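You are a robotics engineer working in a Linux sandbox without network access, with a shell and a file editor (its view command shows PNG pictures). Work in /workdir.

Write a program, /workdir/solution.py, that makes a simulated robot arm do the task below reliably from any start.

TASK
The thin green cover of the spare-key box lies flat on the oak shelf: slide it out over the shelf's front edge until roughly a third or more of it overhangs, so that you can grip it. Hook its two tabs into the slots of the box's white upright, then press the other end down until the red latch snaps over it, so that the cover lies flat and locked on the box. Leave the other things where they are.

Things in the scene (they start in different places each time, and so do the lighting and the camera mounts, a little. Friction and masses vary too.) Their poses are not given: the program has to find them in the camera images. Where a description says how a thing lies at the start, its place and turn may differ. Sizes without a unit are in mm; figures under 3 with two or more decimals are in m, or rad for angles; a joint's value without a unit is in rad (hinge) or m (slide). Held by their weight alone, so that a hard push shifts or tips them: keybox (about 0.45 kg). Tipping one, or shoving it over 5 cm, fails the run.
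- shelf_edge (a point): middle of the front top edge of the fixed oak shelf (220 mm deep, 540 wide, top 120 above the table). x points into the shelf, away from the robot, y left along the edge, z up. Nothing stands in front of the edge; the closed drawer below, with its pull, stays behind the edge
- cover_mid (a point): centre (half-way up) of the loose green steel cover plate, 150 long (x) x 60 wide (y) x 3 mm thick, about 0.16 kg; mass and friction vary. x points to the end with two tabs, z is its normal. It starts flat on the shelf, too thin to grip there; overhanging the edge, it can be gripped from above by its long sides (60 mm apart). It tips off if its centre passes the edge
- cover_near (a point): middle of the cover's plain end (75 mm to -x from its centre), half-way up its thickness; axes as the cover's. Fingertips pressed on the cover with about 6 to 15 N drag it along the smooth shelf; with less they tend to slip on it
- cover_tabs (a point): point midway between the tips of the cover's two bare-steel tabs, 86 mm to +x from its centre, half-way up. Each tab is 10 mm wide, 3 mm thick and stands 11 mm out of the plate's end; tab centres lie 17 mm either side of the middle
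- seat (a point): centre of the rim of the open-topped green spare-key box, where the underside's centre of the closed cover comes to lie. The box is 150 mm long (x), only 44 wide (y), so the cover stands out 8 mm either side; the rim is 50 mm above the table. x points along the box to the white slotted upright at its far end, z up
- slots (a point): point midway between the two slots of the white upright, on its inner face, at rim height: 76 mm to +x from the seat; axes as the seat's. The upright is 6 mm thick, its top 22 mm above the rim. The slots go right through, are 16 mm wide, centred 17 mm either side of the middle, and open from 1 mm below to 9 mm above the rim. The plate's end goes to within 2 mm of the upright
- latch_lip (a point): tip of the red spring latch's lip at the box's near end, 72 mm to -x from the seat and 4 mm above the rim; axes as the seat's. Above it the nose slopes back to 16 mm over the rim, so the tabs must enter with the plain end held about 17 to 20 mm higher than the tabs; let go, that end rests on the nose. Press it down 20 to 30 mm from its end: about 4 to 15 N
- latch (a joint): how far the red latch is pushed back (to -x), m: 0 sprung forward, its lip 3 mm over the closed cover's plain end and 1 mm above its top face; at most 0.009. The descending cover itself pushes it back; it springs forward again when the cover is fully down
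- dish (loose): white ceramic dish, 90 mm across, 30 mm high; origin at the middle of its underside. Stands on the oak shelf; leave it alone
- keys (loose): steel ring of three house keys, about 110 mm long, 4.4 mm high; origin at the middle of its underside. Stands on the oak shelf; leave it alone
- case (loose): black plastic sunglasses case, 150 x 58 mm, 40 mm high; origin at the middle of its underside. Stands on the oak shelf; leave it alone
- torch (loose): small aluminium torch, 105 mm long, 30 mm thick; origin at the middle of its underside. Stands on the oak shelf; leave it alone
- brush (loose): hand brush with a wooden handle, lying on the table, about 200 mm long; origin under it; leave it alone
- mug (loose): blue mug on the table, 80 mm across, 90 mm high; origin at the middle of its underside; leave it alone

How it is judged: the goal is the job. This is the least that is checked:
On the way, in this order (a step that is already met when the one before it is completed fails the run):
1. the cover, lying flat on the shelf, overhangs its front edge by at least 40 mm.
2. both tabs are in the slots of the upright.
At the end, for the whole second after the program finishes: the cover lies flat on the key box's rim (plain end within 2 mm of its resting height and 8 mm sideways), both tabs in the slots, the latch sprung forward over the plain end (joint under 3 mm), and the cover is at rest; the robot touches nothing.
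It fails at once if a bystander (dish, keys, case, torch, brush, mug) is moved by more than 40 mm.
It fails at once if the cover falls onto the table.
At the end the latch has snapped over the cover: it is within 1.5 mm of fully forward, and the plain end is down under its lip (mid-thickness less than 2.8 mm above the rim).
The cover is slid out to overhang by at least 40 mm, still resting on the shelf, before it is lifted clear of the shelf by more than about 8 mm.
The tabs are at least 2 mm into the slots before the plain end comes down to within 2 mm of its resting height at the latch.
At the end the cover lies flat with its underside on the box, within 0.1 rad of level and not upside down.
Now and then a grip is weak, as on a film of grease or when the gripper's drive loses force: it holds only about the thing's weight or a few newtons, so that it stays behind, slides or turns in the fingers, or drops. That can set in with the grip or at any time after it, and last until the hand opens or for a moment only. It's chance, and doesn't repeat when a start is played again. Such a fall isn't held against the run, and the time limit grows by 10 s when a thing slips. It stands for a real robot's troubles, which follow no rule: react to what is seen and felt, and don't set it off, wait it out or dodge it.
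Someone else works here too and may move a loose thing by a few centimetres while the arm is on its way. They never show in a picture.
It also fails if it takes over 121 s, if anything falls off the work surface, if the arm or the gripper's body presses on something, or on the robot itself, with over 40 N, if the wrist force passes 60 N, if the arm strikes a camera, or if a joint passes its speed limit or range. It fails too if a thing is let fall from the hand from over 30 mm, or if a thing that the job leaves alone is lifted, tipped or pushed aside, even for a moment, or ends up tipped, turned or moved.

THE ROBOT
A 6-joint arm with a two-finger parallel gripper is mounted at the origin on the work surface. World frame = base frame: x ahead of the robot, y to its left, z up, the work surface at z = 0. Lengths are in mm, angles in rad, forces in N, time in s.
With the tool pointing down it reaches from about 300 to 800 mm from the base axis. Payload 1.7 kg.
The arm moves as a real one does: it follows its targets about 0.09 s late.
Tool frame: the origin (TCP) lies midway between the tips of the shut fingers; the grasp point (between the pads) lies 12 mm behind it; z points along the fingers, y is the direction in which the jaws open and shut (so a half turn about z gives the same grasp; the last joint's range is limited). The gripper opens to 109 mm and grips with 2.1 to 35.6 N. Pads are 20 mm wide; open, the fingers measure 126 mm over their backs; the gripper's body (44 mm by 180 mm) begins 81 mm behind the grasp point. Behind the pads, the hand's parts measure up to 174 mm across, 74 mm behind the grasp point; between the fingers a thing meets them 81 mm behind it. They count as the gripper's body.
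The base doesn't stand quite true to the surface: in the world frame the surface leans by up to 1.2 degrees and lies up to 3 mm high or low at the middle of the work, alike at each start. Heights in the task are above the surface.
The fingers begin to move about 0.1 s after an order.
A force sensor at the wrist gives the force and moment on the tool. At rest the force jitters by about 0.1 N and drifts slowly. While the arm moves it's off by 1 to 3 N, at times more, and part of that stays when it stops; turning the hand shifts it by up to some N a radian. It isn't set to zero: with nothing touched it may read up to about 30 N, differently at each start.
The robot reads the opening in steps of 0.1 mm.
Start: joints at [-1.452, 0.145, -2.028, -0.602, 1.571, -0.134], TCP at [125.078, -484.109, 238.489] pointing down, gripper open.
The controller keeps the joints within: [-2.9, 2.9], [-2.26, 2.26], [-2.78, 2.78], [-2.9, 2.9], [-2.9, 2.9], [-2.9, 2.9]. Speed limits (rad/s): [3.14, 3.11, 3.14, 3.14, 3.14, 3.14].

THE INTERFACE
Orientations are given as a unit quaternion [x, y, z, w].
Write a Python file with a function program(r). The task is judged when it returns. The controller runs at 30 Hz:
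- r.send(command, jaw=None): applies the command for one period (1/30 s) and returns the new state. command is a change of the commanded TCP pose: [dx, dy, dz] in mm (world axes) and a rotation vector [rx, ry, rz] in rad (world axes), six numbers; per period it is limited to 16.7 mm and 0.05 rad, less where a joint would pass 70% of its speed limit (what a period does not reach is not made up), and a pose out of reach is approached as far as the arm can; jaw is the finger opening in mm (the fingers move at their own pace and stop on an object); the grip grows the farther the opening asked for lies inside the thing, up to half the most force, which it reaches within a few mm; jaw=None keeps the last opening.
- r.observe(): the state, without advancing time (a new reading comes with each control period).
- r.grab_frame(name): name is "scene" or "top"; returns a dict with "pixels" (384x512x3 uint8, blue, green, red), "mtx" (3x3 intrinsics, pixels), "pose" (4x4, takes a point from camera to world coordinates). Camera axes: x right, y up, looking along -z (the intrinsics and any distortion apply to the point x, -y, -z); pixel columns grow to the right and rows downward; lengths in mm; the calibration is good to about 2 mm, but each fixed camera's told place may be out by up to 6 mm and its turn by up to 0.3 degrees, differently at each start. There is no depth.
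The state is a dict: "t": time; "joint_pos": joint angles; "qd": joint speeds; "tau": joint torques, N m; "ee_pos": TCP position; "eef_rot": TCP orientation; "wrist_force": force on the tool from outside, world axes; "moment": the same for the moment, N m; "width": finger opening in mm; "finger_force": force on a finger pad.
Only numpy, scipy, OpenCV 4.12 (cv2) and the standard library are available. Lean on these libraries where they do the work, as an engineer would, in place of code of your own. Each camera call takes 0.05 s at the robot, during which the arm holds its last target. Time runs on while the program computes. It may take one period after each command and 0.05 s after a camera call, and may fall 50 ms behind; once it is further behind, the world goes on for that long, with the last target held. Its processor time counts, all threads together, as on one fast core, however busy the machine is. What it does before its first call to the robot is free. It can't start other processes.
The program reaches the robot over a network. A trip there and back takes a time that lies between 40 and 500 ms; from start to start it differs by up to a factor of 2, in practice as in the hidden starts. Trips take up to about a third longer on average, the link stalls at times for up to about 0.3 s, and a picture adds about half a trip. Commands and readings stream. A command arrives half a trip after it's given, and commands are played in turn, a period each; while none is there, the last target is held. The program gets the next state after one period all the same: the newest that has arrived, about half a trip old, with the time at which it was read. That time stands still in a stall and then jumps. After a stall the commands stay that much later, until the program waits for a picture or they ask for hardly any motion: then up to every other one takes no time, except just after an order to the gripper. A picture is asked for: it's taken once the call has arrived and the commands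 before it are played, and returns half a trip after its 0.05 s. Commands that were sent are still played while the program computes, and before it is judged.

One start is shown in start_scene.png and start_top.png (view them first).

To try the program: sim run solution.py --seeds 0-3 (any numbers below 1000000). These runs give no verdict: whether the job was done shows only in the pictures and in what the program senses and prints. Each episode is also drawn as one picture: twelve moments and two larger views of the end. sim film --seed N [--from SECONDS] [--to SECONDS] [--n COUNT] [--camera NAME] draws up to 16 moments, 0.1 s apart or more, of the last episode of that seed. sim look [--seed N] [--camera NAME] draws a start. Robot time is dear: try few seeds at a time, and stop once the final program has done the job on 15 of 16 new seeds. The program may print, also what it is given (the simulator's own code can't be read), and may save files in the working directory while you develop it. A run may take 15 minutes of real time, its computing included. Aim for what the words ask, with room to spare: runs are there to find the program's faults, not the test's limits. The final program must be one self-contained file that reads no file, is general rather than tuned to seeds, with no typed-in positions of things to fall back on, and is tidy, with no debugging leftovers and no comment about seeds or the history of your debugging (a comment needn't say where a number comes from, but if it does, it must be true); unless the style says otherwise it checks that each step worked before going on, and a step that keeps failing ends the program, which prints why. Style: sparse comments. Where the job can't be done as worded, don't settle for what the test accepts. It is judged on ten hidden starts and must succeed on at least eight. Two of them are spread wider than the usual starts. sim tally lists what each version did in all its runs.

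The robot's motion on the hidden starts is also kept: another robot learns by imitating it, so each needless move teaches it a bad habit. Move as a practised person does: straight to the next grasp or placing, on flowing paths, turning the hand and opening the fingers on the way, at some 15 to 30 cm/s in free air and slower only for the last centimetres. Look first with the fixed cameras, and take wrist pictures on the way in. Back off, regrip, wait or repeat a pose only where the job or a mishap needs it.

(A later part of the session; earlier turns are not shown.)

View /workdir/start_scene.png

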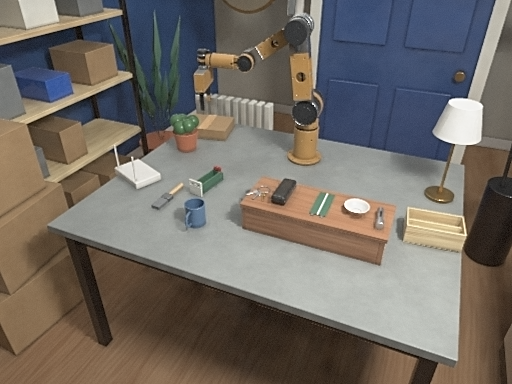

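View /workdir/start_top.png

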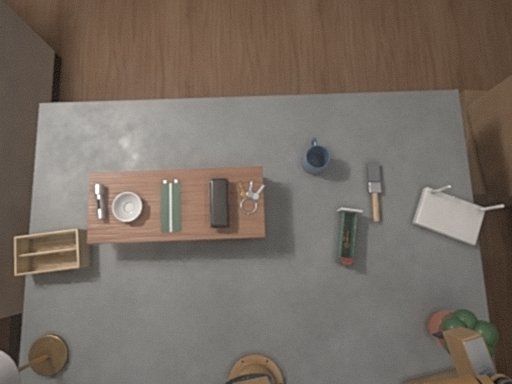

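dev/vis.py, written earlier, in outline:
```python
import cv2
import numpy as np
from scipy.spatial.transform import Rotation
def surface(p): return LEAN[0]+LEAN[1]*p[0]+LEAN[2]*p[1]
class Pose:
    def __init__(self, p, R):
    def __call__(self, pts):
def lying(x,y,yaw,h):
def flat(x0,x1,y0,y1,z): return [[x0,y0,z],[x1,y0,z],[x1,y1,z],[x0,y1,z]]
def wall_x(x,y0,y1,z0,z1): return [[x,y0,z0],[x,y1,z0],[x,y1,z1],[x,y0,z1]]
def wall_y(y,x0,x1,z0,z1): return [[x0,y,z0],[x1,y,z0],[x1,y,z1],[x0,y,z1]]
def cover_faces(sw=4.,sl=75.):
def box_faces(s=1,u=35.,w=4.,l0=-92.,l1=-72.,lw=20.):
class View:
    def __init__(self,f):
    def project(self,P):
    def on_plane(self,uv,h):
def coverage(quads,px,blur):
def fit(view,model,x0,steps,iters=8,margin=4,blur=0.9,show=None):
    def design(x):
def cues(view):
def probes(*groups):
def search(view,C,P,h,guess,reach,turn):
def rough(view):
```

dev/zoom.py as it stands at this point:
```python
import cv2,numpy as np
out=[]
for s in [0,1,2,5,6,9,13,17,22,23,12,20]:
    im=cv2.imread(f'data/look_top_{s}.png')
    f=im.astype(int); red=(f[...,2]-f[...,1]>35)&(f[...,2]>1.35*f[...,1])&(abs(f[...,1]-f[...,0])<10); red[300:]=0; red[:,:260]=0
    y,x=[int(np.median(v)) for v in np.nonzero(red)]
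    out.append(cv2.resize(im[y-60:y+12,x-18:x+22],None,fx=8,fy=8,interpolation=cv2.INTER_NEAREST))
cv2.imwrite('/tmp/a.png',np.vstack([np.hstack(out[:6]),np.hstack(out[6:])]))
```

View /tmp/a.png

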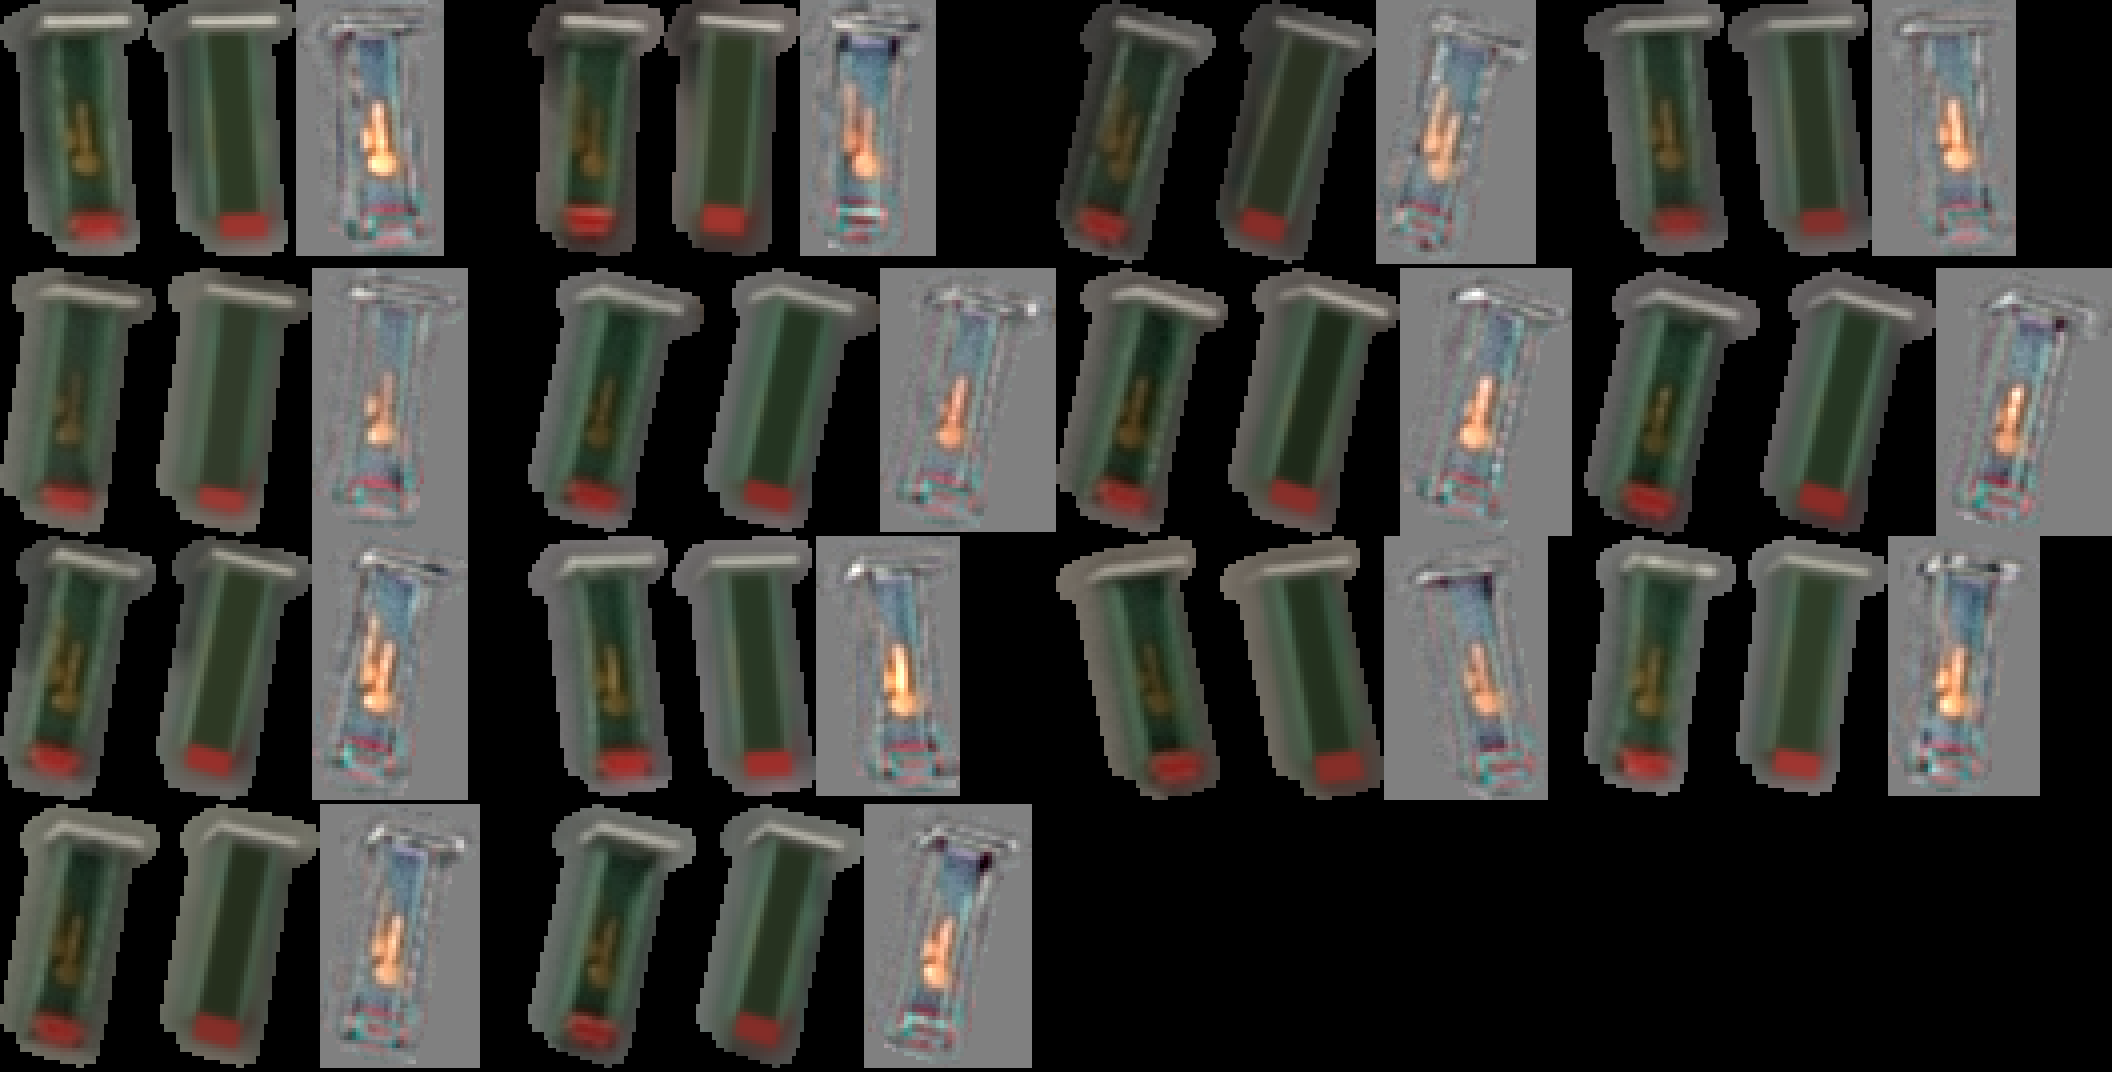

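```bash
cd /workdir; cat > dev/probe.py <<'E'
import sys; sys.path.insert(0,'/workdir/dev')
from vis import *
import pickle
class Arm:
    def __init__(s,r):
        s.r=r; s.s=r.observe(); s.p=np.array(s.s['ee_pos']); s.R=Rotation.from_quat(s.s['eef_rot']); s.log=[]; s.pics=[]
    def step(s,p,R=None,jaw=None):
        R=R or s.R
        s.s=s.r.send(np.r_[p-s.p,(R*s.R.inv()).as_rotvec()],jaw=jaw); s.p=np.array(p,float); s.R=R
        s.log.append(dict(s.s,cmd=s.p.copy()))
    def move(s,p,R=None,v=250,jaw=None):
        p=np.array(p,float);R=R or s.R;p0=s.p;R0=s.R;rv=(R*R0.inv()).as_rotvec()
        n=int(30*max(.4,1.6*np.linalg.norm(p-p0)/v,1.8*np.linalg.norm(rv)))
        for i in range(1,n+1):
            u=i/n;u=u*u*(3-2*u); s.step(p0+u*(p-p0),Rotation.from_rotvec(rv*u)*R0,jaw)
    def wait(s,n,jaw=None):
        for i in range(n): s.step(s.p,None,jaw)
    def pic(s,tag):
        for c in['top','scene']: s.pics.append((tag,c,s.r.grab_frame(c),s.r.observe()))
    def touch(s,v,thr,maxd):
        s.wait(12); f0=s.s['wrist_force'][2]; z0=s.p[2]
        while s.s['wrist_force'][2]-f0<thr and z0-s.p[2]<maxd: s.step(s.p-[0,0,v/30])
        s.wait(15); print('touch',s.p,s.s['ee_pos'],s.s['wrist_force'][2]-f0)
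def down(yaw): return Rotation.from_euler('z',yaw)*Rotation.from_euler('x',np.pi)
def program(r):
    a=Arm(r); a.pic('start'); g=rough(View(a.pics[0][2])); c=g['cover']
    for xy in [(300,-300),(330,250)]:
        a.move([*xy,60],down(0),jaw=0); a.move([*xy,14]); a.touch(4,3,30); a.move([*xy,60])
    a.move([330,200,180]);a.move([*c[:2],180],down(c[2]),jaw=30);a.move([*c[:2],150]); a.pic('hover')
    a.move([*c[:2],133]); a.touch(3,6,25); a.pic('press')
    d=np.array([np.cos(c[2]),np.sin(c[2]),0])
    a.move(a.p-60*d,v=80); a.wait(10); a.pic('dragged')
    a.move(a.p+[0,0,20]);a.wait(30,jaw=85); a.pic('open')
    pickle.dump((a.log,a.pics),open('/workdir/data/probe.pkl','wb'))
E
sim run dev/probe.py --seeds 0
```

```text
seed 0: ran (38.68 s)
  peaks (forces smoothed over 0.04 s; joint_speed as a share of its limit): {'wrist_N': 47.73, 'joint_speed': 0.38}
  printed:
    cover [0.95, 0.43, 0.43] box [0.88, 0.45, 0.32] touch [ 3.00000000e+02 -3.00000000e+02  2.66666667e-01] [ 300.22511014 -300.48866234    2.32973872] 35.35993431455107
    touch [330.         250.         -12.66666667] [355.18533997 241.06787701  -7.08517816] 37.803494599689074
    touch [577.80261462 117.01580094 113.        ] [604.49821478 108.18907275 119.91407827] 10.82983593664482
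seed 0 drawn, picture: /workdir/pics/film_15_0.png
1 run
```

```bash
cd /workdir; cat > dev/plot.py <<'E'
import cv2,numpy as np
def plot(panels,path='/tmp/p.png',W=1700,H=220):
    ims=[]
    for name,t,Y in panels:
        Y=np.asarray(Y,float).reshape(len(t),-1); t=np.asarray(t); im=np.full((H,W,3),255,'u1')
        lo,hi=Y.min(),Y.max(); hi+=1e-6
        X=lambda t_:(60+(t_-t[0])/(t[-1]-t[0])*(W-70))
        Z=lambda y:(H-20-(y-lo)/(hi-lo)*(H-35))
        for y in np.linspace(lo,hi,5): cv2.line(im,(60,int(Z(y))),(W,int(Z(y))),(225,)*3); cv2.putText(im,'%.2f'%y,(0,int(Z(y))),0,.4,(0,0,0))
        for s in np.arange(np.ceil(t[0]),t[-1],1): cv2.line(im,(int(X(s)),0),(int(X(s)),H),(225,)*3); cv2.putText(im,'%d'%s,(int(X(s)),H-4),0,.4,(0,0,0))
        for k in range(Y.shape[1]): cv2.polylines(im,[np.c_[X(t),Z(Y[:,k])].astype('i4')],False,[(0,0,220),(0,160,0),(220,0,0),(0,0,0)][k%4],1,cv2.LINE_AA)
        cv2.putText(im,name,(70,14),0,.5,(0,0,0)); ims.append(im)
    cv2.imwrite(path,np.vstack(ims))
E
cd dev; python3 - <<'E'
from plot import *
import pickle
L,P=pickle.load(open('../data/probe.pkl','rb'))
g=lambda k:np.array([s[k] for s in L]);t=g('t')
plot([('err',t,g('ee_pos')-g('cmd')),('z',t,np.c_[g('cmd')[:,2],g('ee_pos')[:,2]]),('F',t,g('wrist_force')-g('wrist_force')[0]),('M',t,g('moment')-g('moment')[0]),('w',t,g('width')),('qd',t,g('qd'))])
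ims=[cv2.resize(p[2]['pixels'][60:330,80:400],None,fx=1.5,fy=1.5) for p in P[2:]]
cv2.imwrite('/tmp/a.png',np.vstack([np.hstack(ims[0::2]),np.hstack(ims[1::2])]))
E
```

View /tmp/p.png

View /tmp/a.png

View /workdir/pics/film_15_0.png

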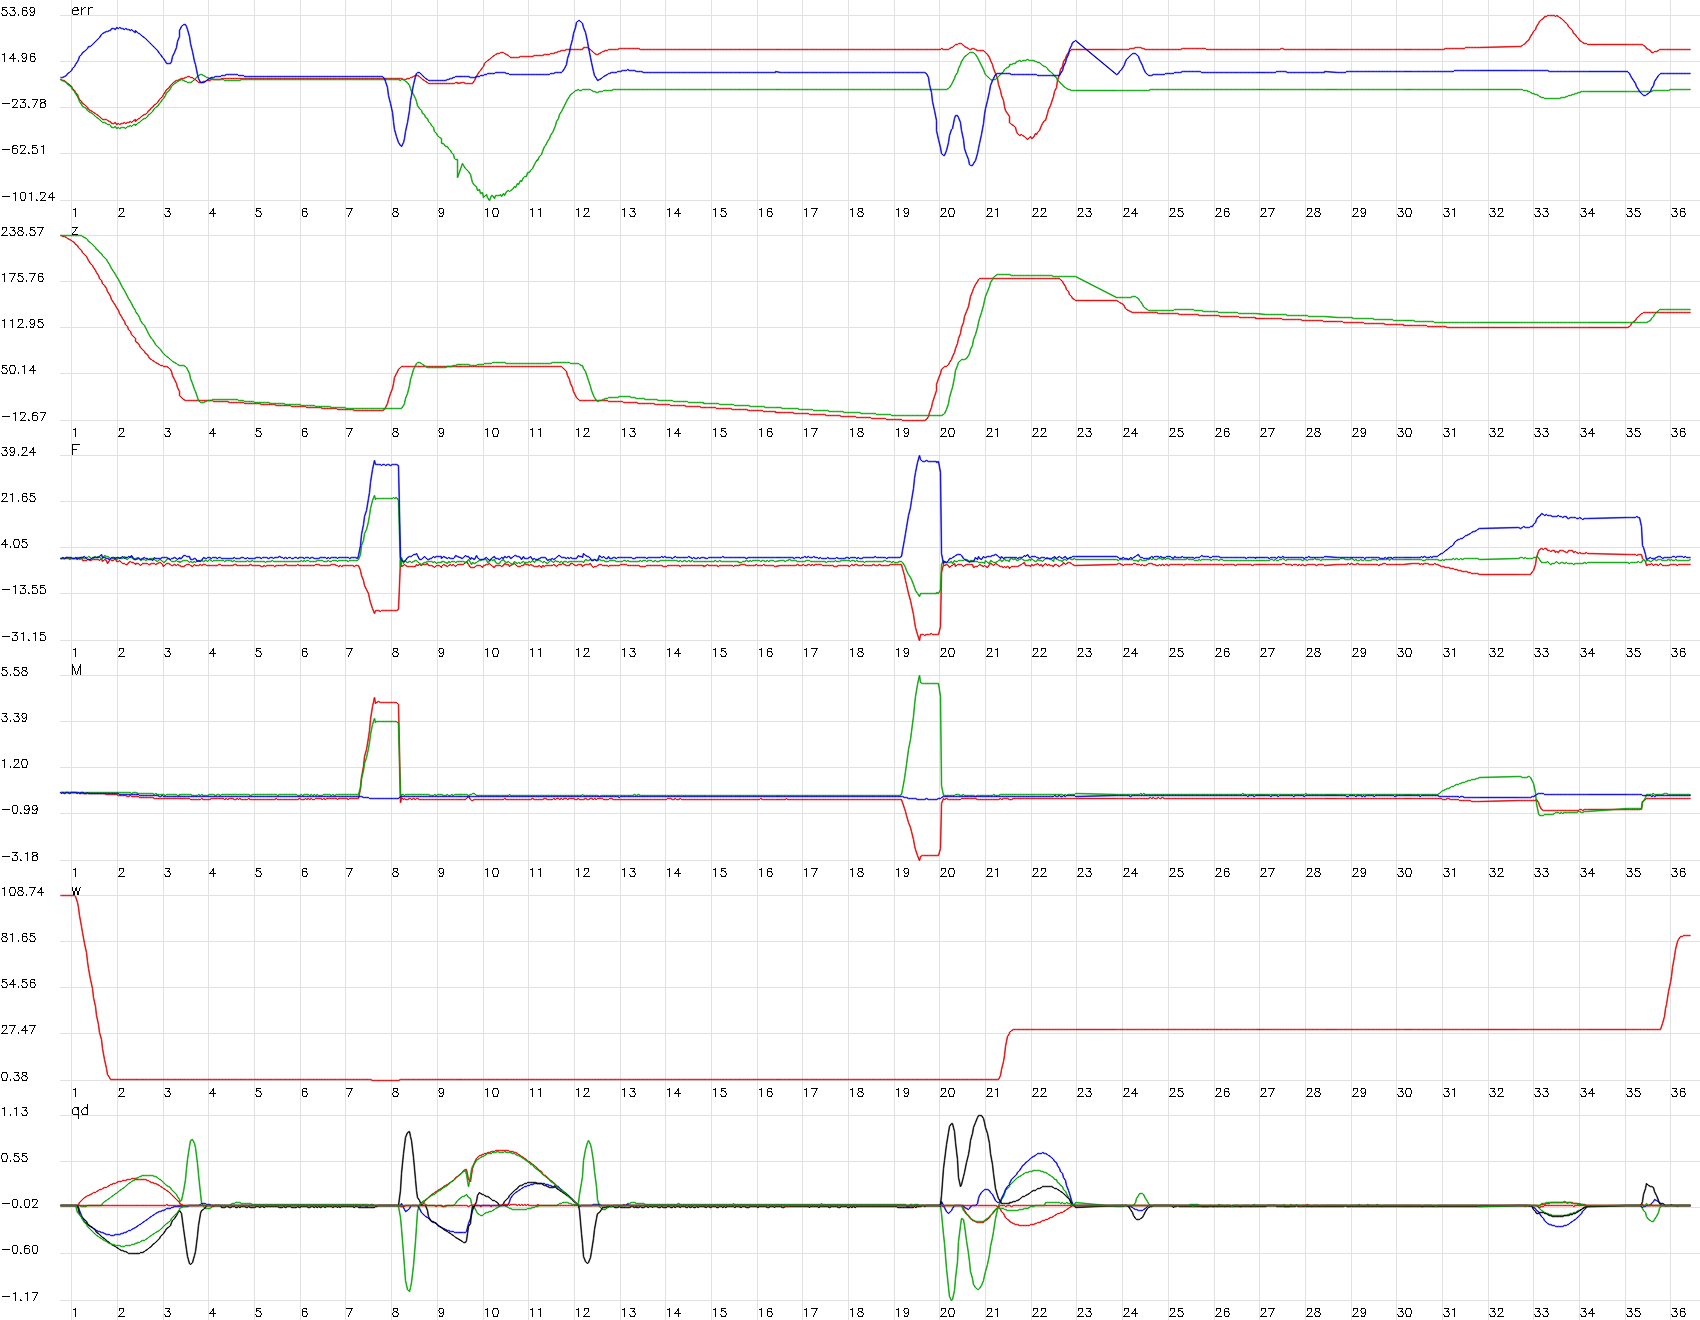

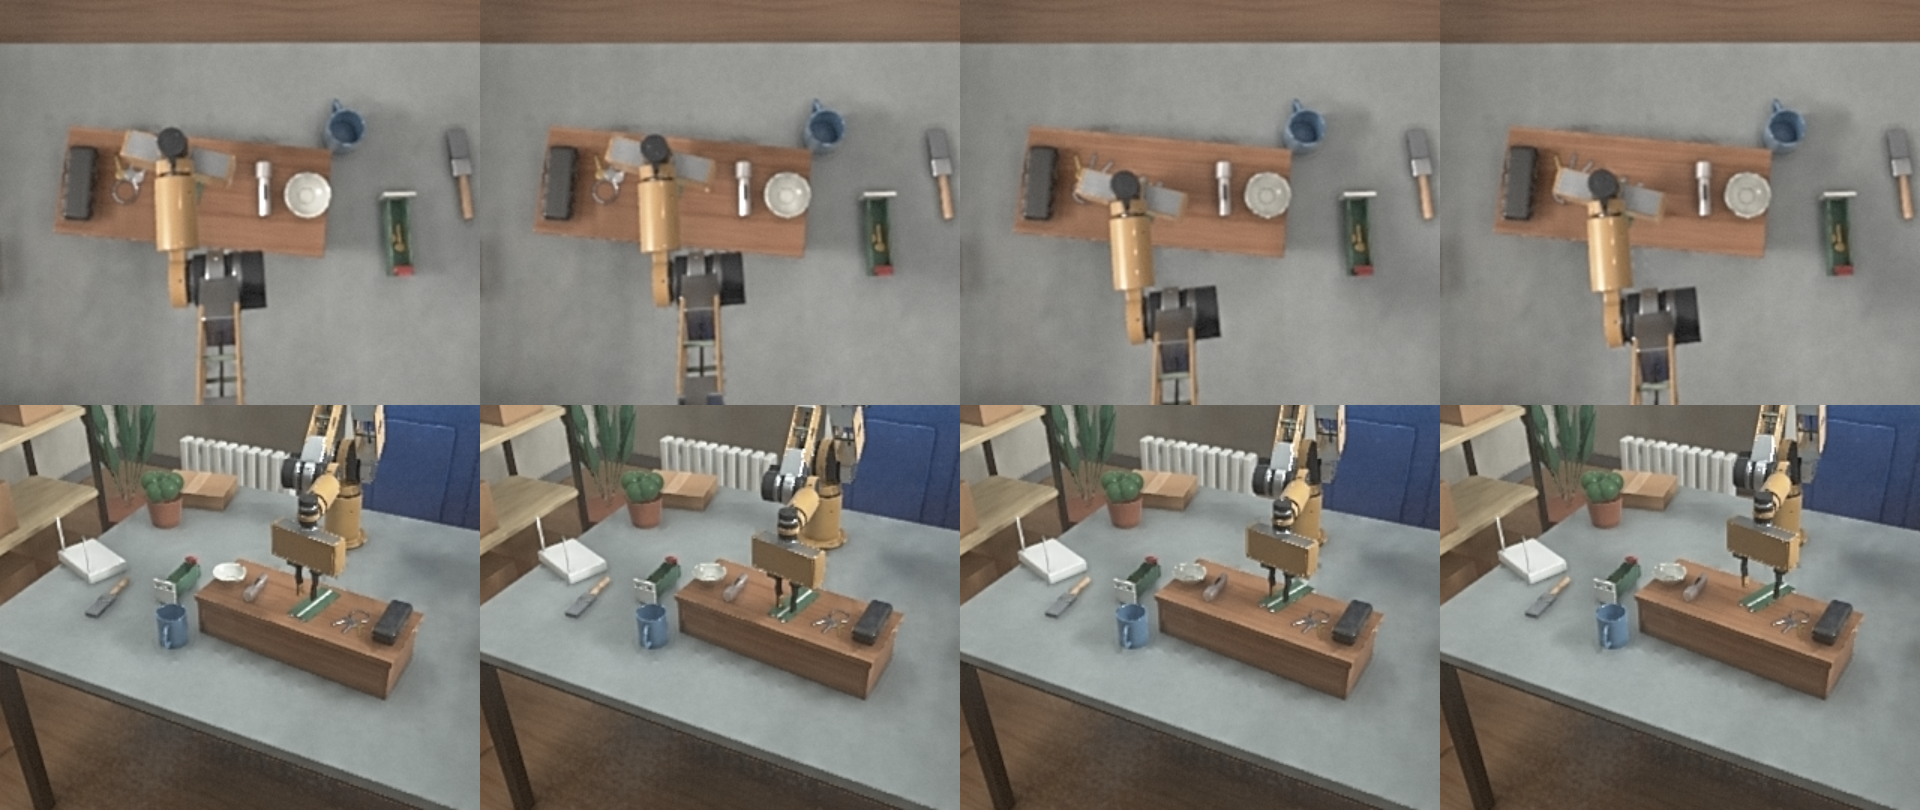

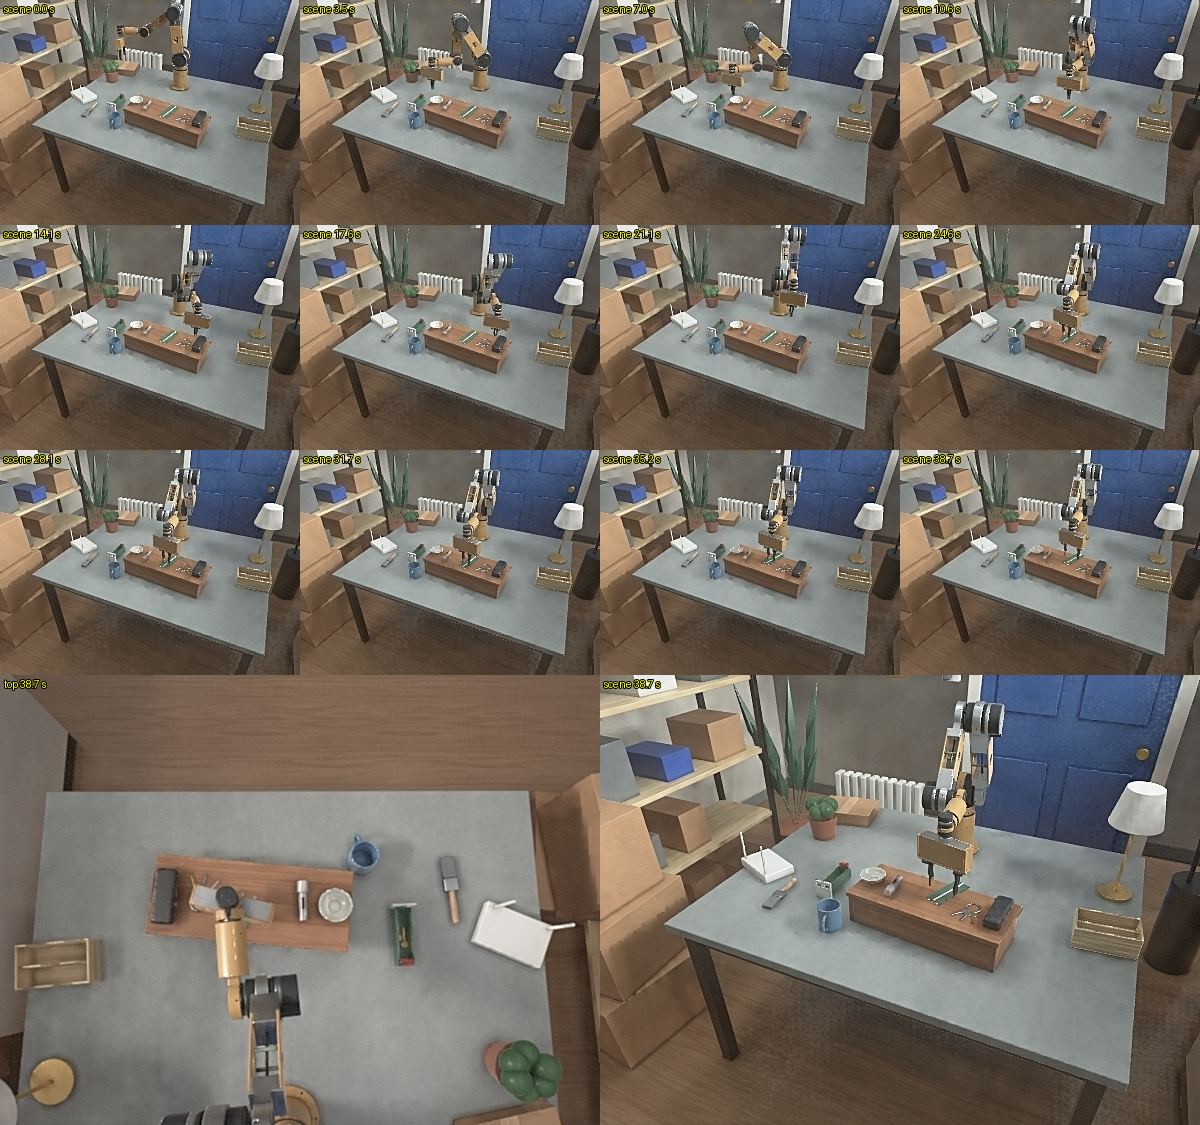

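```bash
cd /workdir/dev; python3 - <<'E'
from plot import *
import pickle
from scipy.spatial.transform import Rotation
np.set_printoptions(precision=2,suppress=True,linewidth=220)
L,P=pickle.load(open('../data/probe.pkl','rb'))
def show(a,b,k=1):
    print()
    for s in [s for s in L if a<s['t']<b][::k]:
        print('%.2f'%s['t'],s['cmd'],s['ee_pos'],s['wrist_force']-L[0]['wrist_force'],s['moment']-L[0]['moment'],s['joint_pos'][1:4],(Rotation.from_quat(s['eef_rot'])*Rotation.from_euler('x',np.pi)).as_rotvec()*100, s['width'])
show(3.4,5,3);show(7.1,7.9,2);show(9.2,10.6,4);show(19,19.8,2);show(30.7,32,2);show(32.6,35.6,3)
ims=[cv2.resize(p[2]['pixels'][150:240,240:340],None,fx=5,fy=5,interpolation=2) for p in P[1::2]]
cv2.imwrite('/tmp/a.png',np.hstack(ims[1:]))
E
```

View /tmp/a.png

```text

3.41 [ 300.   -300.     17.41] [ 300.19 -300.66   61.17] [-3.18 -1.17  0.01] [-0.28 -0.09 -0.17] [ 0.57 -2.5  -1.5 ] [-0.13 -0.24 -0.06] 0.504
3.51 [ 300. -300.   14.] [ 301.52 -302.38   58.22] [-2.42 -0.9   0.81] [-0.28 -0.1  -0.17] [ 0.59 -2.5  -1.53] [-0.9  -0.79  0.03] 0.504
3.61 [ 300. -300.   14.] [ 301.65 -302.58   44.03] [-2.73 -1.16 -0.53] [-0.31 -0.1  -0.17] [ 0.66 -2.5  -1.6 ] [-0.94 -0.83  0.04] 0.504
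3.70 [ 300. -300.   14.] [ 299.61 -299.76   25.88] [-2.66 -1.52 -0.14] [-0.3  -0.1  -0.17] [ 0.73 -2.5  -1.66] [-0.02 -0.16  0.04] 0.504
3.82 [ 300. -300.   14.] [ 296.93 -296.06   11.31] [-2.33 -0.88 -1.12] [-0.3  -0.1  -0.19] [ 0.78 -2.5  -1.7 ] [1.17 0.71 0.04] 0.504
3.92 [ 300.   -300.     13.87] [ 298.13 -297.71   12.07] [-2.56 -1.06 -0.22] [-0.31 -0.11 -0.18] [ 0.78 -2.5  -1.7 ] [0.69 0.36 0.04] 0.504
4.01 [ 300.   -300.     13.47] [ 299.19 -299.18   13.78] [-2.71 -0.7   0.12] [-0.29 -0.1  -0.17] [ 0.78 -2.5  -1.7 ] [0.26 0.04 0.04] 0.504
4.11 [ 300.   -300.     13.07] [ 299.81 -299.91   14.73] [-2.67 -0.89  0.18] [-0.29 -0.1  -0.18] [ 0.78 -2.5  -1.7 ] [ 0.05 -0.15  0.04] 0.504
4.22 [ 300.   -300.     12.67] [ 300.01 -300.19   14.92] [-2.43 -0.88  0.24] [-0.29 -0.1  -0.18] [ 0.78 -2.5  -1.7 ] [-0.02 -0.19  0.04] 0.504
4.32 [ 300.   -300.     12.27] [ 300.32 -300.62   15.28] [-2.66 -0.81 -0.15] [-0.29 -0.1  -0.18] [ 0.78 -2.49 -1.71] [-0.16 -0.3   0.04] 0.504
4.42 [ 300.   -300.     11.87] [ 300.68 -301.11   15.7 ] [-2.87 -0.86 -0.2 ] [-0.29 -0.09 -0.17] [ 0.78 -2.49 -1.71] [-0.34 -0.43  0.04] 0.504
4.52 [ 300.   -300.     11.47] [ 300.86 -301.36   15.69] [-2.82 -1.13 -0.13] [-0.29 -0.09 -0.17] [ 0.78 -2.49 -1.71] [-0.42 -0.49  0.04] 0.504
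4.62 [ 300.   -300.     11.07] [ 300.61 -301.03   14.61] [-2.98 -1.35 -0.08] [-0.29 -0.09 -0.17] [ 0.78 -2.49 -1.71] [-0.29 -0.39  0.04] 0.504
4.71 [ 300.   -300.     10.67] [ 300.37 -300.69   13.57] [-2.86 -1.22  0.23] [-0.29 -0.09 -0.17] [ 0.79 -2.49 -1.71] [-0.16 -0.3   0.04] 0.504
4.82 [ 300.   -300.     10.27] [ 300.23 -300.5    12.72] [-2.78 -1.12 -0.07] [-0.29 -0.1  -0.18] [ 0.79 -2.49 -1.71] [-0.08 -0.24  0.04] 0.504
4.91 [ 300.   -300.      9.87] [ 300.19 -300.44   12.21] [-2.51 -1.21 -0.12] [-0.29 -0.1  -0.18] [ 0.79 -2.49 -1.72] [-0.05 -0.22  0.04] 0.504

7.12 [ 300.   -300.      1.07] [ 300.13 -300.36    3.22] [-2.86 -0.96  0.21] [-0.28 -0.09 -0.18] [ 0.83 -2.49 -1.75] [-0.02 -0.2   0.04] 0.504
7.18 [ 300.  -300.     0.8] [ 300.13 -300.36    2.95] [-3.03 -0.79  0.28] [-0.28 -0.09 -0.17] [ 0.83 -2.49 -1.75] [-0.02 -0.2   0.04] 0.504
7.25 [ 300.   -300.      0.53] [ 300.14 -300.36    2.69] [-2.84 -0.95 -0.1 ] [-0.29 -0.09 -0.17] [ 0.83 -2.49 -1.75] [-0.02 -0.2   0.04] 0.504
7.32 [ 300.   -300.      0.27] [ 300.16 -300.39    2.5 ] [-4.67  1.55  4.9 ] [ 0.2   0.27 -0.17] [ 0.84 -2.49 -1.75] [-0.05 -0.22  0.04] 0.504
7.38 [ 300.   -300.      0.27] [ 300.18 -300.42    2.45] [-8.5   6.73 12.68] [ 1.24  1.06 -0.21] [ 0.84 -2.49 -1.76] [-0.09 -0.24  0.04] 0.504
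7.44 [ 300.   -300.      0.27] [ 300.19 -300.44    2.41] [-11.76  11.07  18.32] [ 2.03  1.67 -0.23] [ 0.84 -2.49 -1.76] [-0.12 -0.26  0.04] 0.504
7.51 [ 300.   -300.      0.27] [ 300.21 -300.46    2.38] [-15.2   16.05  25.08] [ 2.97  2.37 -0.25] [ 0.84 -2.49 -1.76] [-0.16 -0.29  0.04] 0.504
7.58 [ 300.   -300.      0.27] [ 300.22 -300.49    2.34] [-19.24  21.76  33.62] [ 4.12  3.24 -0.26] [ 0.84 -2.49 -1.76] [-0.2  -0.32  0.04] 0.37799999999999995
7.65 [ 300.   -300.      0.27] [ 300.22 -300.49    2.33] [-19.91  22.41  35.54] [ 4.25  3.34 -0.26] [ 0.84 -2.49 -1.76] [-0.24 -0.34  0.04] 0.37799999999999995
7.72 [ 300.   -300.      0.27] [ 300.22 -300.49    2.33] [-19.84  22.82  35.7 ] [ 4.31  3.38 -0.26] [ 0.84 -2.49 -1.76] [-0.25 -0.35  0.04] 0.37799999999999995
7.78 [ 300.   -300.      0.27] [ 300.23 -300.49    2.33] [-19.97  22.74  35.32] [ 4.3   3.38 -0.26] [ 0.84 -2.49 -1.76] [-0.25 -0.35  0.04] 0.37799999999999995
7.85 [ 300.   -300.      1.44] [ 300.22 -300.49    2.33] [-20.11  22.65  35.52] [ 4.3   3.38 -0.26] [ 0.84 -2.49 -1.76] [-0.25 -0.35  0.04] 0.37799999999999995

9.22 [ 305.95 -190.96   60.  ] [ 302.4  -247.67   59.47] [-3.1  -2.04 -0.26] [-0.31 -0.1  -0.18] [ 0.57 -2.62 -1.61] [ 0.27  0.04 -0.03] 0.504
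9.35 [ 307.4  -164.34   60.  ] [ 304.1  -227.56   61.09] [-2.23 -1.42 -0.28] [-0.3  -0.1  -0.18] [ 0.57 -2.66 -1.66] [-0.04 -0.24 -0.03] 0.504
9.45 [ 308.94 -136.03   60.  ] [ 305.59 -210.85   62.39] [-2.52 -1.36  0.65] [-0.3  -0.1  -0.17] [ 0.57 -2.69 -1.7 ] [-0.3  -0.5  -0.04] 0.504
9.61 [ 310.56 -106.4    60.  ] [ 307.28 -180.91   62.49] [-1.7  -1.79  1.02] [-0.31 -0.09 -0.17] [ 0.59 -2.74 -1.76] [-0.29 -0.55 -0.07] 0.504
9.75 [312.23 -75.81  60.  ] [ 308.44 -158.74   61.46] [-3.46 -2.35  0.2 ] [-0.35 -0.05 -0.18] [ 0.6  -2.78 -1.81] [ 0.02 -0.21 -0.06] 0.504
9.88 [313.93 -44.63  60.  ] [ 317.51 -137.81   62.24] [-2.96 -1.39  0.37] [-0.33 -0.1  -0.17] [ 0.6  -2.78 -1.8 ] [ 0.03 -0.21 -0.27] 0.504
10.00 [315.64 -13.22  60.  ] [ 326.21 -112.24   63.38] [-2.67 -0.6  -0.39] [-0.31 -0.1  -0.18] [ 0.58 -2.78 -1.79] [ 0.22  0.16 -0.13] 0.504
10.13 [317.35  18.06  60.  ] [333.83 -83.19  64.47] [-2.04 -1.09 -0.98] [-0.31 -0.12 -0.18] [ 0.57 -2.78 -1.77] [ 0.34  0.47 -0.1 ] 0.504
10.28 [319.03  48.83  60.  ] [339.8  -48.88  65.14] [-2.91 -1.52  0.01] [-0.3  -0.12 -0.18] [ 0.56 -2.78 -1.76] [ 0.38  0.75 -0.08] 0.504
10.41 [320.66  78.73  60.  ] [342.69 -19.73  65.42] [-3.36 -0.89  0.4 ] [-0.3  -0.12 -0.19] [ 0.56 -2.78 -1.76] [ 0.31  0.77 -0.06] 0.504
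10.55 [322.22 107.41  60.  ] [341.71  14.04  64.29] [-2.3  -1.25  0.6 ] [-0.29 -0.11 -0.18] [ 0.56 -2.78 -1.75] [ 0.47  1.38 -0.05] 0.504

19.02 [330. 250. -12.] [355.03 241.01  -6.25] [-2.57 -1.53  0.12] [-0.3  -0.12 -0.19] [ 0.86 -2.46 -1.74] [0.57 1.47 0.03] 0.504
19.07 [330.   250.   -12.27] [355.03 241.01  -6.48] [-2.53 -1.63  0.1 ] [-0.31 -0.13 -0.19] [ 0.86 -2.46 -1.74] [0.57 1.47 0.03] 0.504
19.15 [330.   250.   -12.53] [355.03 241.01  -6.77] [-2.49 -1.38  0.78] [-0.32 -0.1  -0.18] [ 0.86 -2.46 -1.74] [0.57 1.46 0.03] 0.504
19.22 [330.   250.   -12.67] [355.08 241.03  -6.88] [-6.7  -2.87  6.95] [-0.73  0.69 -0.22] [ 0.86 -2.46 -1.74] [0.59 1.42 0.03] 0.504
19.27 [330.   250.   -12.67] [355.11 241.04  -6.93] [-10.18  -4.56  11.59] [-1.06  1.36 -0.24] [ 0.86 -2.46 -1.74] [0.61 1.39 0.03] 0.504
19.35 [330.   250.   -12.67] [355.14 241.05  -6.99] [-16.07  -7.33  19.34] [-1.66  2.54 -0.26] [ 0.86 -2.46 -1.74] [0.62 1.34 0.03] 0.504
19.42 [330.   250.   -12.67] [355.16 241.06  -7.03] [-21.34  -9.93  26.58] [-2.19  3.6  -0.27] [ 0.86 -2.46 -1.74] [0.64 1.3  0.03] 0.504
19.48 [330.   250.   -12.67] [355.17 241.06  -7.07] [-26.26 -12.16  32.55] [-2.69  4.59 -0.29] [ 0.86 -2.46 -1.74] [0.65 1.26 0.03] 0.504
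19.55 [330.   250.   -12.67] [355.19 241.07  -7.1 ] [-31.15 -14.53  39.24] [-3.18  5.58 -0.29] [ 0.86 -2.46 -1.74] [0.67 1.23 0.03] 0.504
19.61 [330.   250.   -12.67] [355.18 241.07  -7.09] [-29.06 -13.4   36.67] [-2.99  5.18 -0.3 ] [ 0.86 -2.46 -1.74] [0.67 1.22 0.03] 0.504
19.67 [330.   250.   -12.67] [355.19 241.07  -7.09] [-29.26 -13.32  36.72] [-2.98  5.18 -0.3 ] [ 0.86 -2.46 -1.74] [0.67 1.22 0.03] 0.504
19.74 [330.   250.    -8.04] [355.19 241.07  -7.09] [-29.21 -13.58  36.82] [-2.98  5.19 -0.29] [ 0.86 -2.46 -1.74] [0.67 1.22 0.03] 0.504

30.71 [577.8  117.02 114.8 ] [602.82 108.09 120.78] [-2.31 -0.52  0.25] [-0.26 -0.07 -0.14] [ 0.63 -1.78 -0.82] [  0.78   1.4  -25.05] 29.988
30.77 [577.8  117.02 114.6 ] [602.82 108.09 120.61] [-2.41 -0.61  0.43] [-0.26 -0.07 -0.15] [ 0.63 -1.78 -0.82] [  0.78   1.4  -25.05] 29.988
30.83 [577.8  117.02 114.4 ] [602.82 108.09 120.41] [-2.06 -0.47  0.45] [-0.26 -0.07 -0.14] [ 0.63 -1.78 -0.82] [  0.78   1.4  -25.05] 29.988
30.90 [577.8  117.02 114.2 ] [602.82 108.09 120.21] [-2.28 -0.63  0.53] [-0.26 -0.07 -0.15] [ 0.63 -1.78 -0.82] [  0.78   1.4  -25.05] 29.988
30.98 [577.8  117.02 114.  ] [602.89 108.09 120.08] [-3.29 -0.82  1.85] [-0.29  0.07 -0.16] [ 0.63 -1.78 -0.82] [  0.79   1.37 -25.05] 29.988
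31.02 [577.8  117.02 113.8 ] [602.98 108.09 120.06] [-3.13 -0.71  2.04] [-0.3   0.12 -0.16] [ 0.63 -1.78 -0.82] [  0.79   1.34 -25.05] 29.988
31.10 [577.8  117.02 113.6 ] [603.1  108.11 120.04] [-3.71 -0.47  3.45] [-0.29  0.2  -0.17] [ 0.63 -1.78 -0.82] [  0.8    1.29 -25.05] 29.988
31.17 [577.8  117.02 113.4 ] [603.22 108.12 120.01] [-3.85 -0.49  4.26] [-0.29  0.24 -0.18] [ 0.63 -1.78 -0.82] [  0.81   1.25 -25.05] 29.988
31.23 [577.8  117.02 113.2 ] [603.35 108.13 119.99] [-3.87 -0.08  5.29] [-0.32  0.32 -0.18] [ 0.63 -1.78 -0.83] [  0.82   1.2  -25.05] 29.988
31.31 [577.8  117.02 113.  ] [603.5  108.14 119.97] [-4.25 -0.23  6.55] [-0.33  0.4  -0.19] [ 0.63 -1.78 -0.83] [  0.83   1.14 -25.05] 29.988
31.37 [577.8  117.02 113.  ] [603.62 108.14 119.96] [-4.77 -0.38  7.1 ] [-0.34  0.44 -0.2 ] [ 0.63 -1.78 -0.83] [  0.84   1.1  -25.05] 29.988
31.43 [577.8  117.02 113.  ] [603.75 108.15 119.95] [-4.92 -0.49  7.64] [-0.35  0.48 -0.19] [ 0.63 -1.78 -0.83] [  0.85   1.05 -25.05] 29.988
31.51 [577.8  117.02 113.  ] [603.9  108.16 119.94] [-5.27 -0.15  8.55] [-0.36  0.53 -0.2 ] [ 0.63 -1.78 -0.83] [  0.86   1.   -25.05] 29.988
31.56 [577.8  117.02 113.  ] [604.   108.16 119.94] [-5.37 -0.31  8.99] [-0.38  0.56 -0.2 ] [ 0.63 -1.78 -0.83] [  0.86   0.96 -25.05] 29.988
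31.64 [577.8  117.02 113.  ] [604.18 108.17 119.93] [-5.8  -0.32  9.61] [-0.39  0.61 -0.2 ] [ 0.63 -1.78 -0.83] [  0.87   0.9  -25.05] 29.988
31.70 [577.8  117.02 113.  ] [604.29 108.18 119.92] [-5.67 -0.27 10.18] [-0.4   0.65 -0.21] [ 0.63 -1.78 -0.83] [  0.88   0.86 -25.05] 29.988
31.77 [577.8  117.02 113.  ] [604.43 108.19 119.92] [-5.88 -0.15 10.82] [-0.41  0.69 -0.21] [ 0.63 -1.78 -0.83] [  0.89   0.81 -25.05] 29.988

32.67 [577.67 117.05 113.  ] [604.66 108.19 119.91] [-6.04  0.05 11.68] [-0.37  0.75 -0.21] [ 0.63 -1.78 -0.83] [  0.9    0.72 -25.05] 29.988
32.77 [575.81 117.53 113.  ] [604.66 108.19 119.91] [-6.17  0.03 11.92] [-0.37  0.75 -0.21] [ 0.63 -1.78 -0.83] [  0.9    0.72 -25.05] 29.988
32.88 [572.06 118.48 113.  ] [604.66 108.19 119.91] [-6.15 -0.04 11.74] [-0.37  0.76 -0.21] [ 0.63 -1.78 -0.83] [  0.9    0.72 -25.05] 29.988
32.97 [566.84 119.82 113.  ] [604.64 108.19 119.9 ] [-5.19  0.   11.88] [-0.36  0.55 -0.18] [ 0.63 -1.78 -0.83] [  0.9    0.72 -25.04] 29.988
33.07 [560.54 121.43 113.  ] [604.57 108.17 119.89] [ 0.11  0.53 14.59] [-0.33 -0.5  -0.08] [ 0.63 -1.78 -0.84] [  0.95   0.44 -25.04] 29.988
33.17 [553.56 123.22 113.  ] [603.14 108.17 119.85] [ 3.56 -1.5  16.89] [-0.77 -1.06 -0.04] [ 0.63 -1.79 -0.85] [  0.85   0.08 -25.04] 29.988
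33.27 [546.32 125.07 113.  ] [598.52 109.06 119.81] [ 3.72 -1.56 16.45] [-0.83 -1.03 -0.07] [ 0.62 -1.81 -0.86] [  0.83   0.08 -25.1 ] 29.988
33.37 [539.21 126.89 113.  ] [592.9  110.42 119.76] [ 2.72 -2.27 16.3 ] [-0.83 -1.02 -0.07] [ 0.61 -1.83 -0.87] [  0.82   0.11 -25.11] 29.988
33.48 [532.64 128.57 113.  ] [585.46 112.33 119.7 ] [ 2.33 -1.59 15.95] [-0.83 -0.95 -0.07] [ 0.6  -1.85 -0.88] [  0.82   0.14 -25.1 ] 29.988
33.57 [527.01 130.01 113.  ] [578.81 114.05 119.64] [ 2.72 -2.05 15.67] [-0.84 -0.98 -0.07] [ 0.59 -1.88 -0.89] [  0.81   0.17 -25.1 ] 29.988
33.67 [522.73 131.11 113.  ] [570.94 116.09 119.57] [ 2.49 -1.94 15.97] [-0.83 -0.92 -0.07] [ 0.57 -1.91 -0.91] [  0.81   0.19 -25.09] 29.988
33.77 [520.19 131.76 113.  ] [564.65 117.71 119.52] [ 2.78 -2.06 15.24] [-0.82 -0.92 -0.07] [ 0.56 -1.93 -0.92] [  0.8    0.22 -25.09] 29.988
33.88 [519.68 131.89 113.  ] [558.1  119.41 119.46] [ 2.32 -2.24 15.51] [-0.82 -0.91 -0.08] [ 0.55 -1.95 -0.93] [  0.8    0.24 -25.08] 29.988
33.98 [519.68 131.89 113.  ] [553.32 120.65 119.42] [ 1.84 -2.17 14.97] [-0.81 -0.88 -0.08] [ 0.55 -1.97 -0.94] [  0.79   0.26 -25.07] 29.988
34.07 [519.68 131.89 113.  ] [550.37 121.42 119.4 ] [ 1.88 -1.86 14.66] [-0.81 -0.91 -0.07] [ 0.54 -1.98 -0.95] [  0.79   0.27 -25.06] 29.988
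34.17 [519.68 131.89 113.  ] [549.03 121.77 119.38] [ 1.94 -1.79 15.23] [-0.81 -0.9  -0.08] [ 0.54 -1.98 -0.95] [  0.79   0.28 -25.05] 29.988
35.12 [519.68 131.89 116.13] [549.   121.78 119.38] [ 1.55 -1.72 15.47] [-0.8  -0.75 -0.09] [ 0.54 -1.98 -0.95] [  0.79   0.28 -25.07] 29.988
35.22 [519.68 131.89 123.  ] [549.   121.78 119.38] [ 1.2  -1.72 15.28] [-0.8  -0.75 -0.09] [ 0.54 -1.98 -0.95] [  0.79   0.28 -25.07] 29.988
35.32 [519.68 131.89 129.88] [549.   121.78 119.38] [ 1.37 -1.71 15.32] [-0.8  -0.75 -0.09] [ 0.54 -1.98 -0.95] [  0.79   0.28 -25.07] 29.988
35.41 [519.68 131.89 133.  ] [548.11 121.81 119.51] [-0.67 -0.55  4.07] [-0.34 -0.4  -0.11] [ 0.54 -1.98 -0.94] [  0.78   0.51 -25.07] 29.988
35.51 [519.68 131.89 133.  ] [544.28 121.56 121.04] [-2.44 -0.95  0.01] [-0.27 -0.07 -0.14] [ 0.52 -1.98 -0.92] [  0.51   1.75 -25.11] 29.988
```

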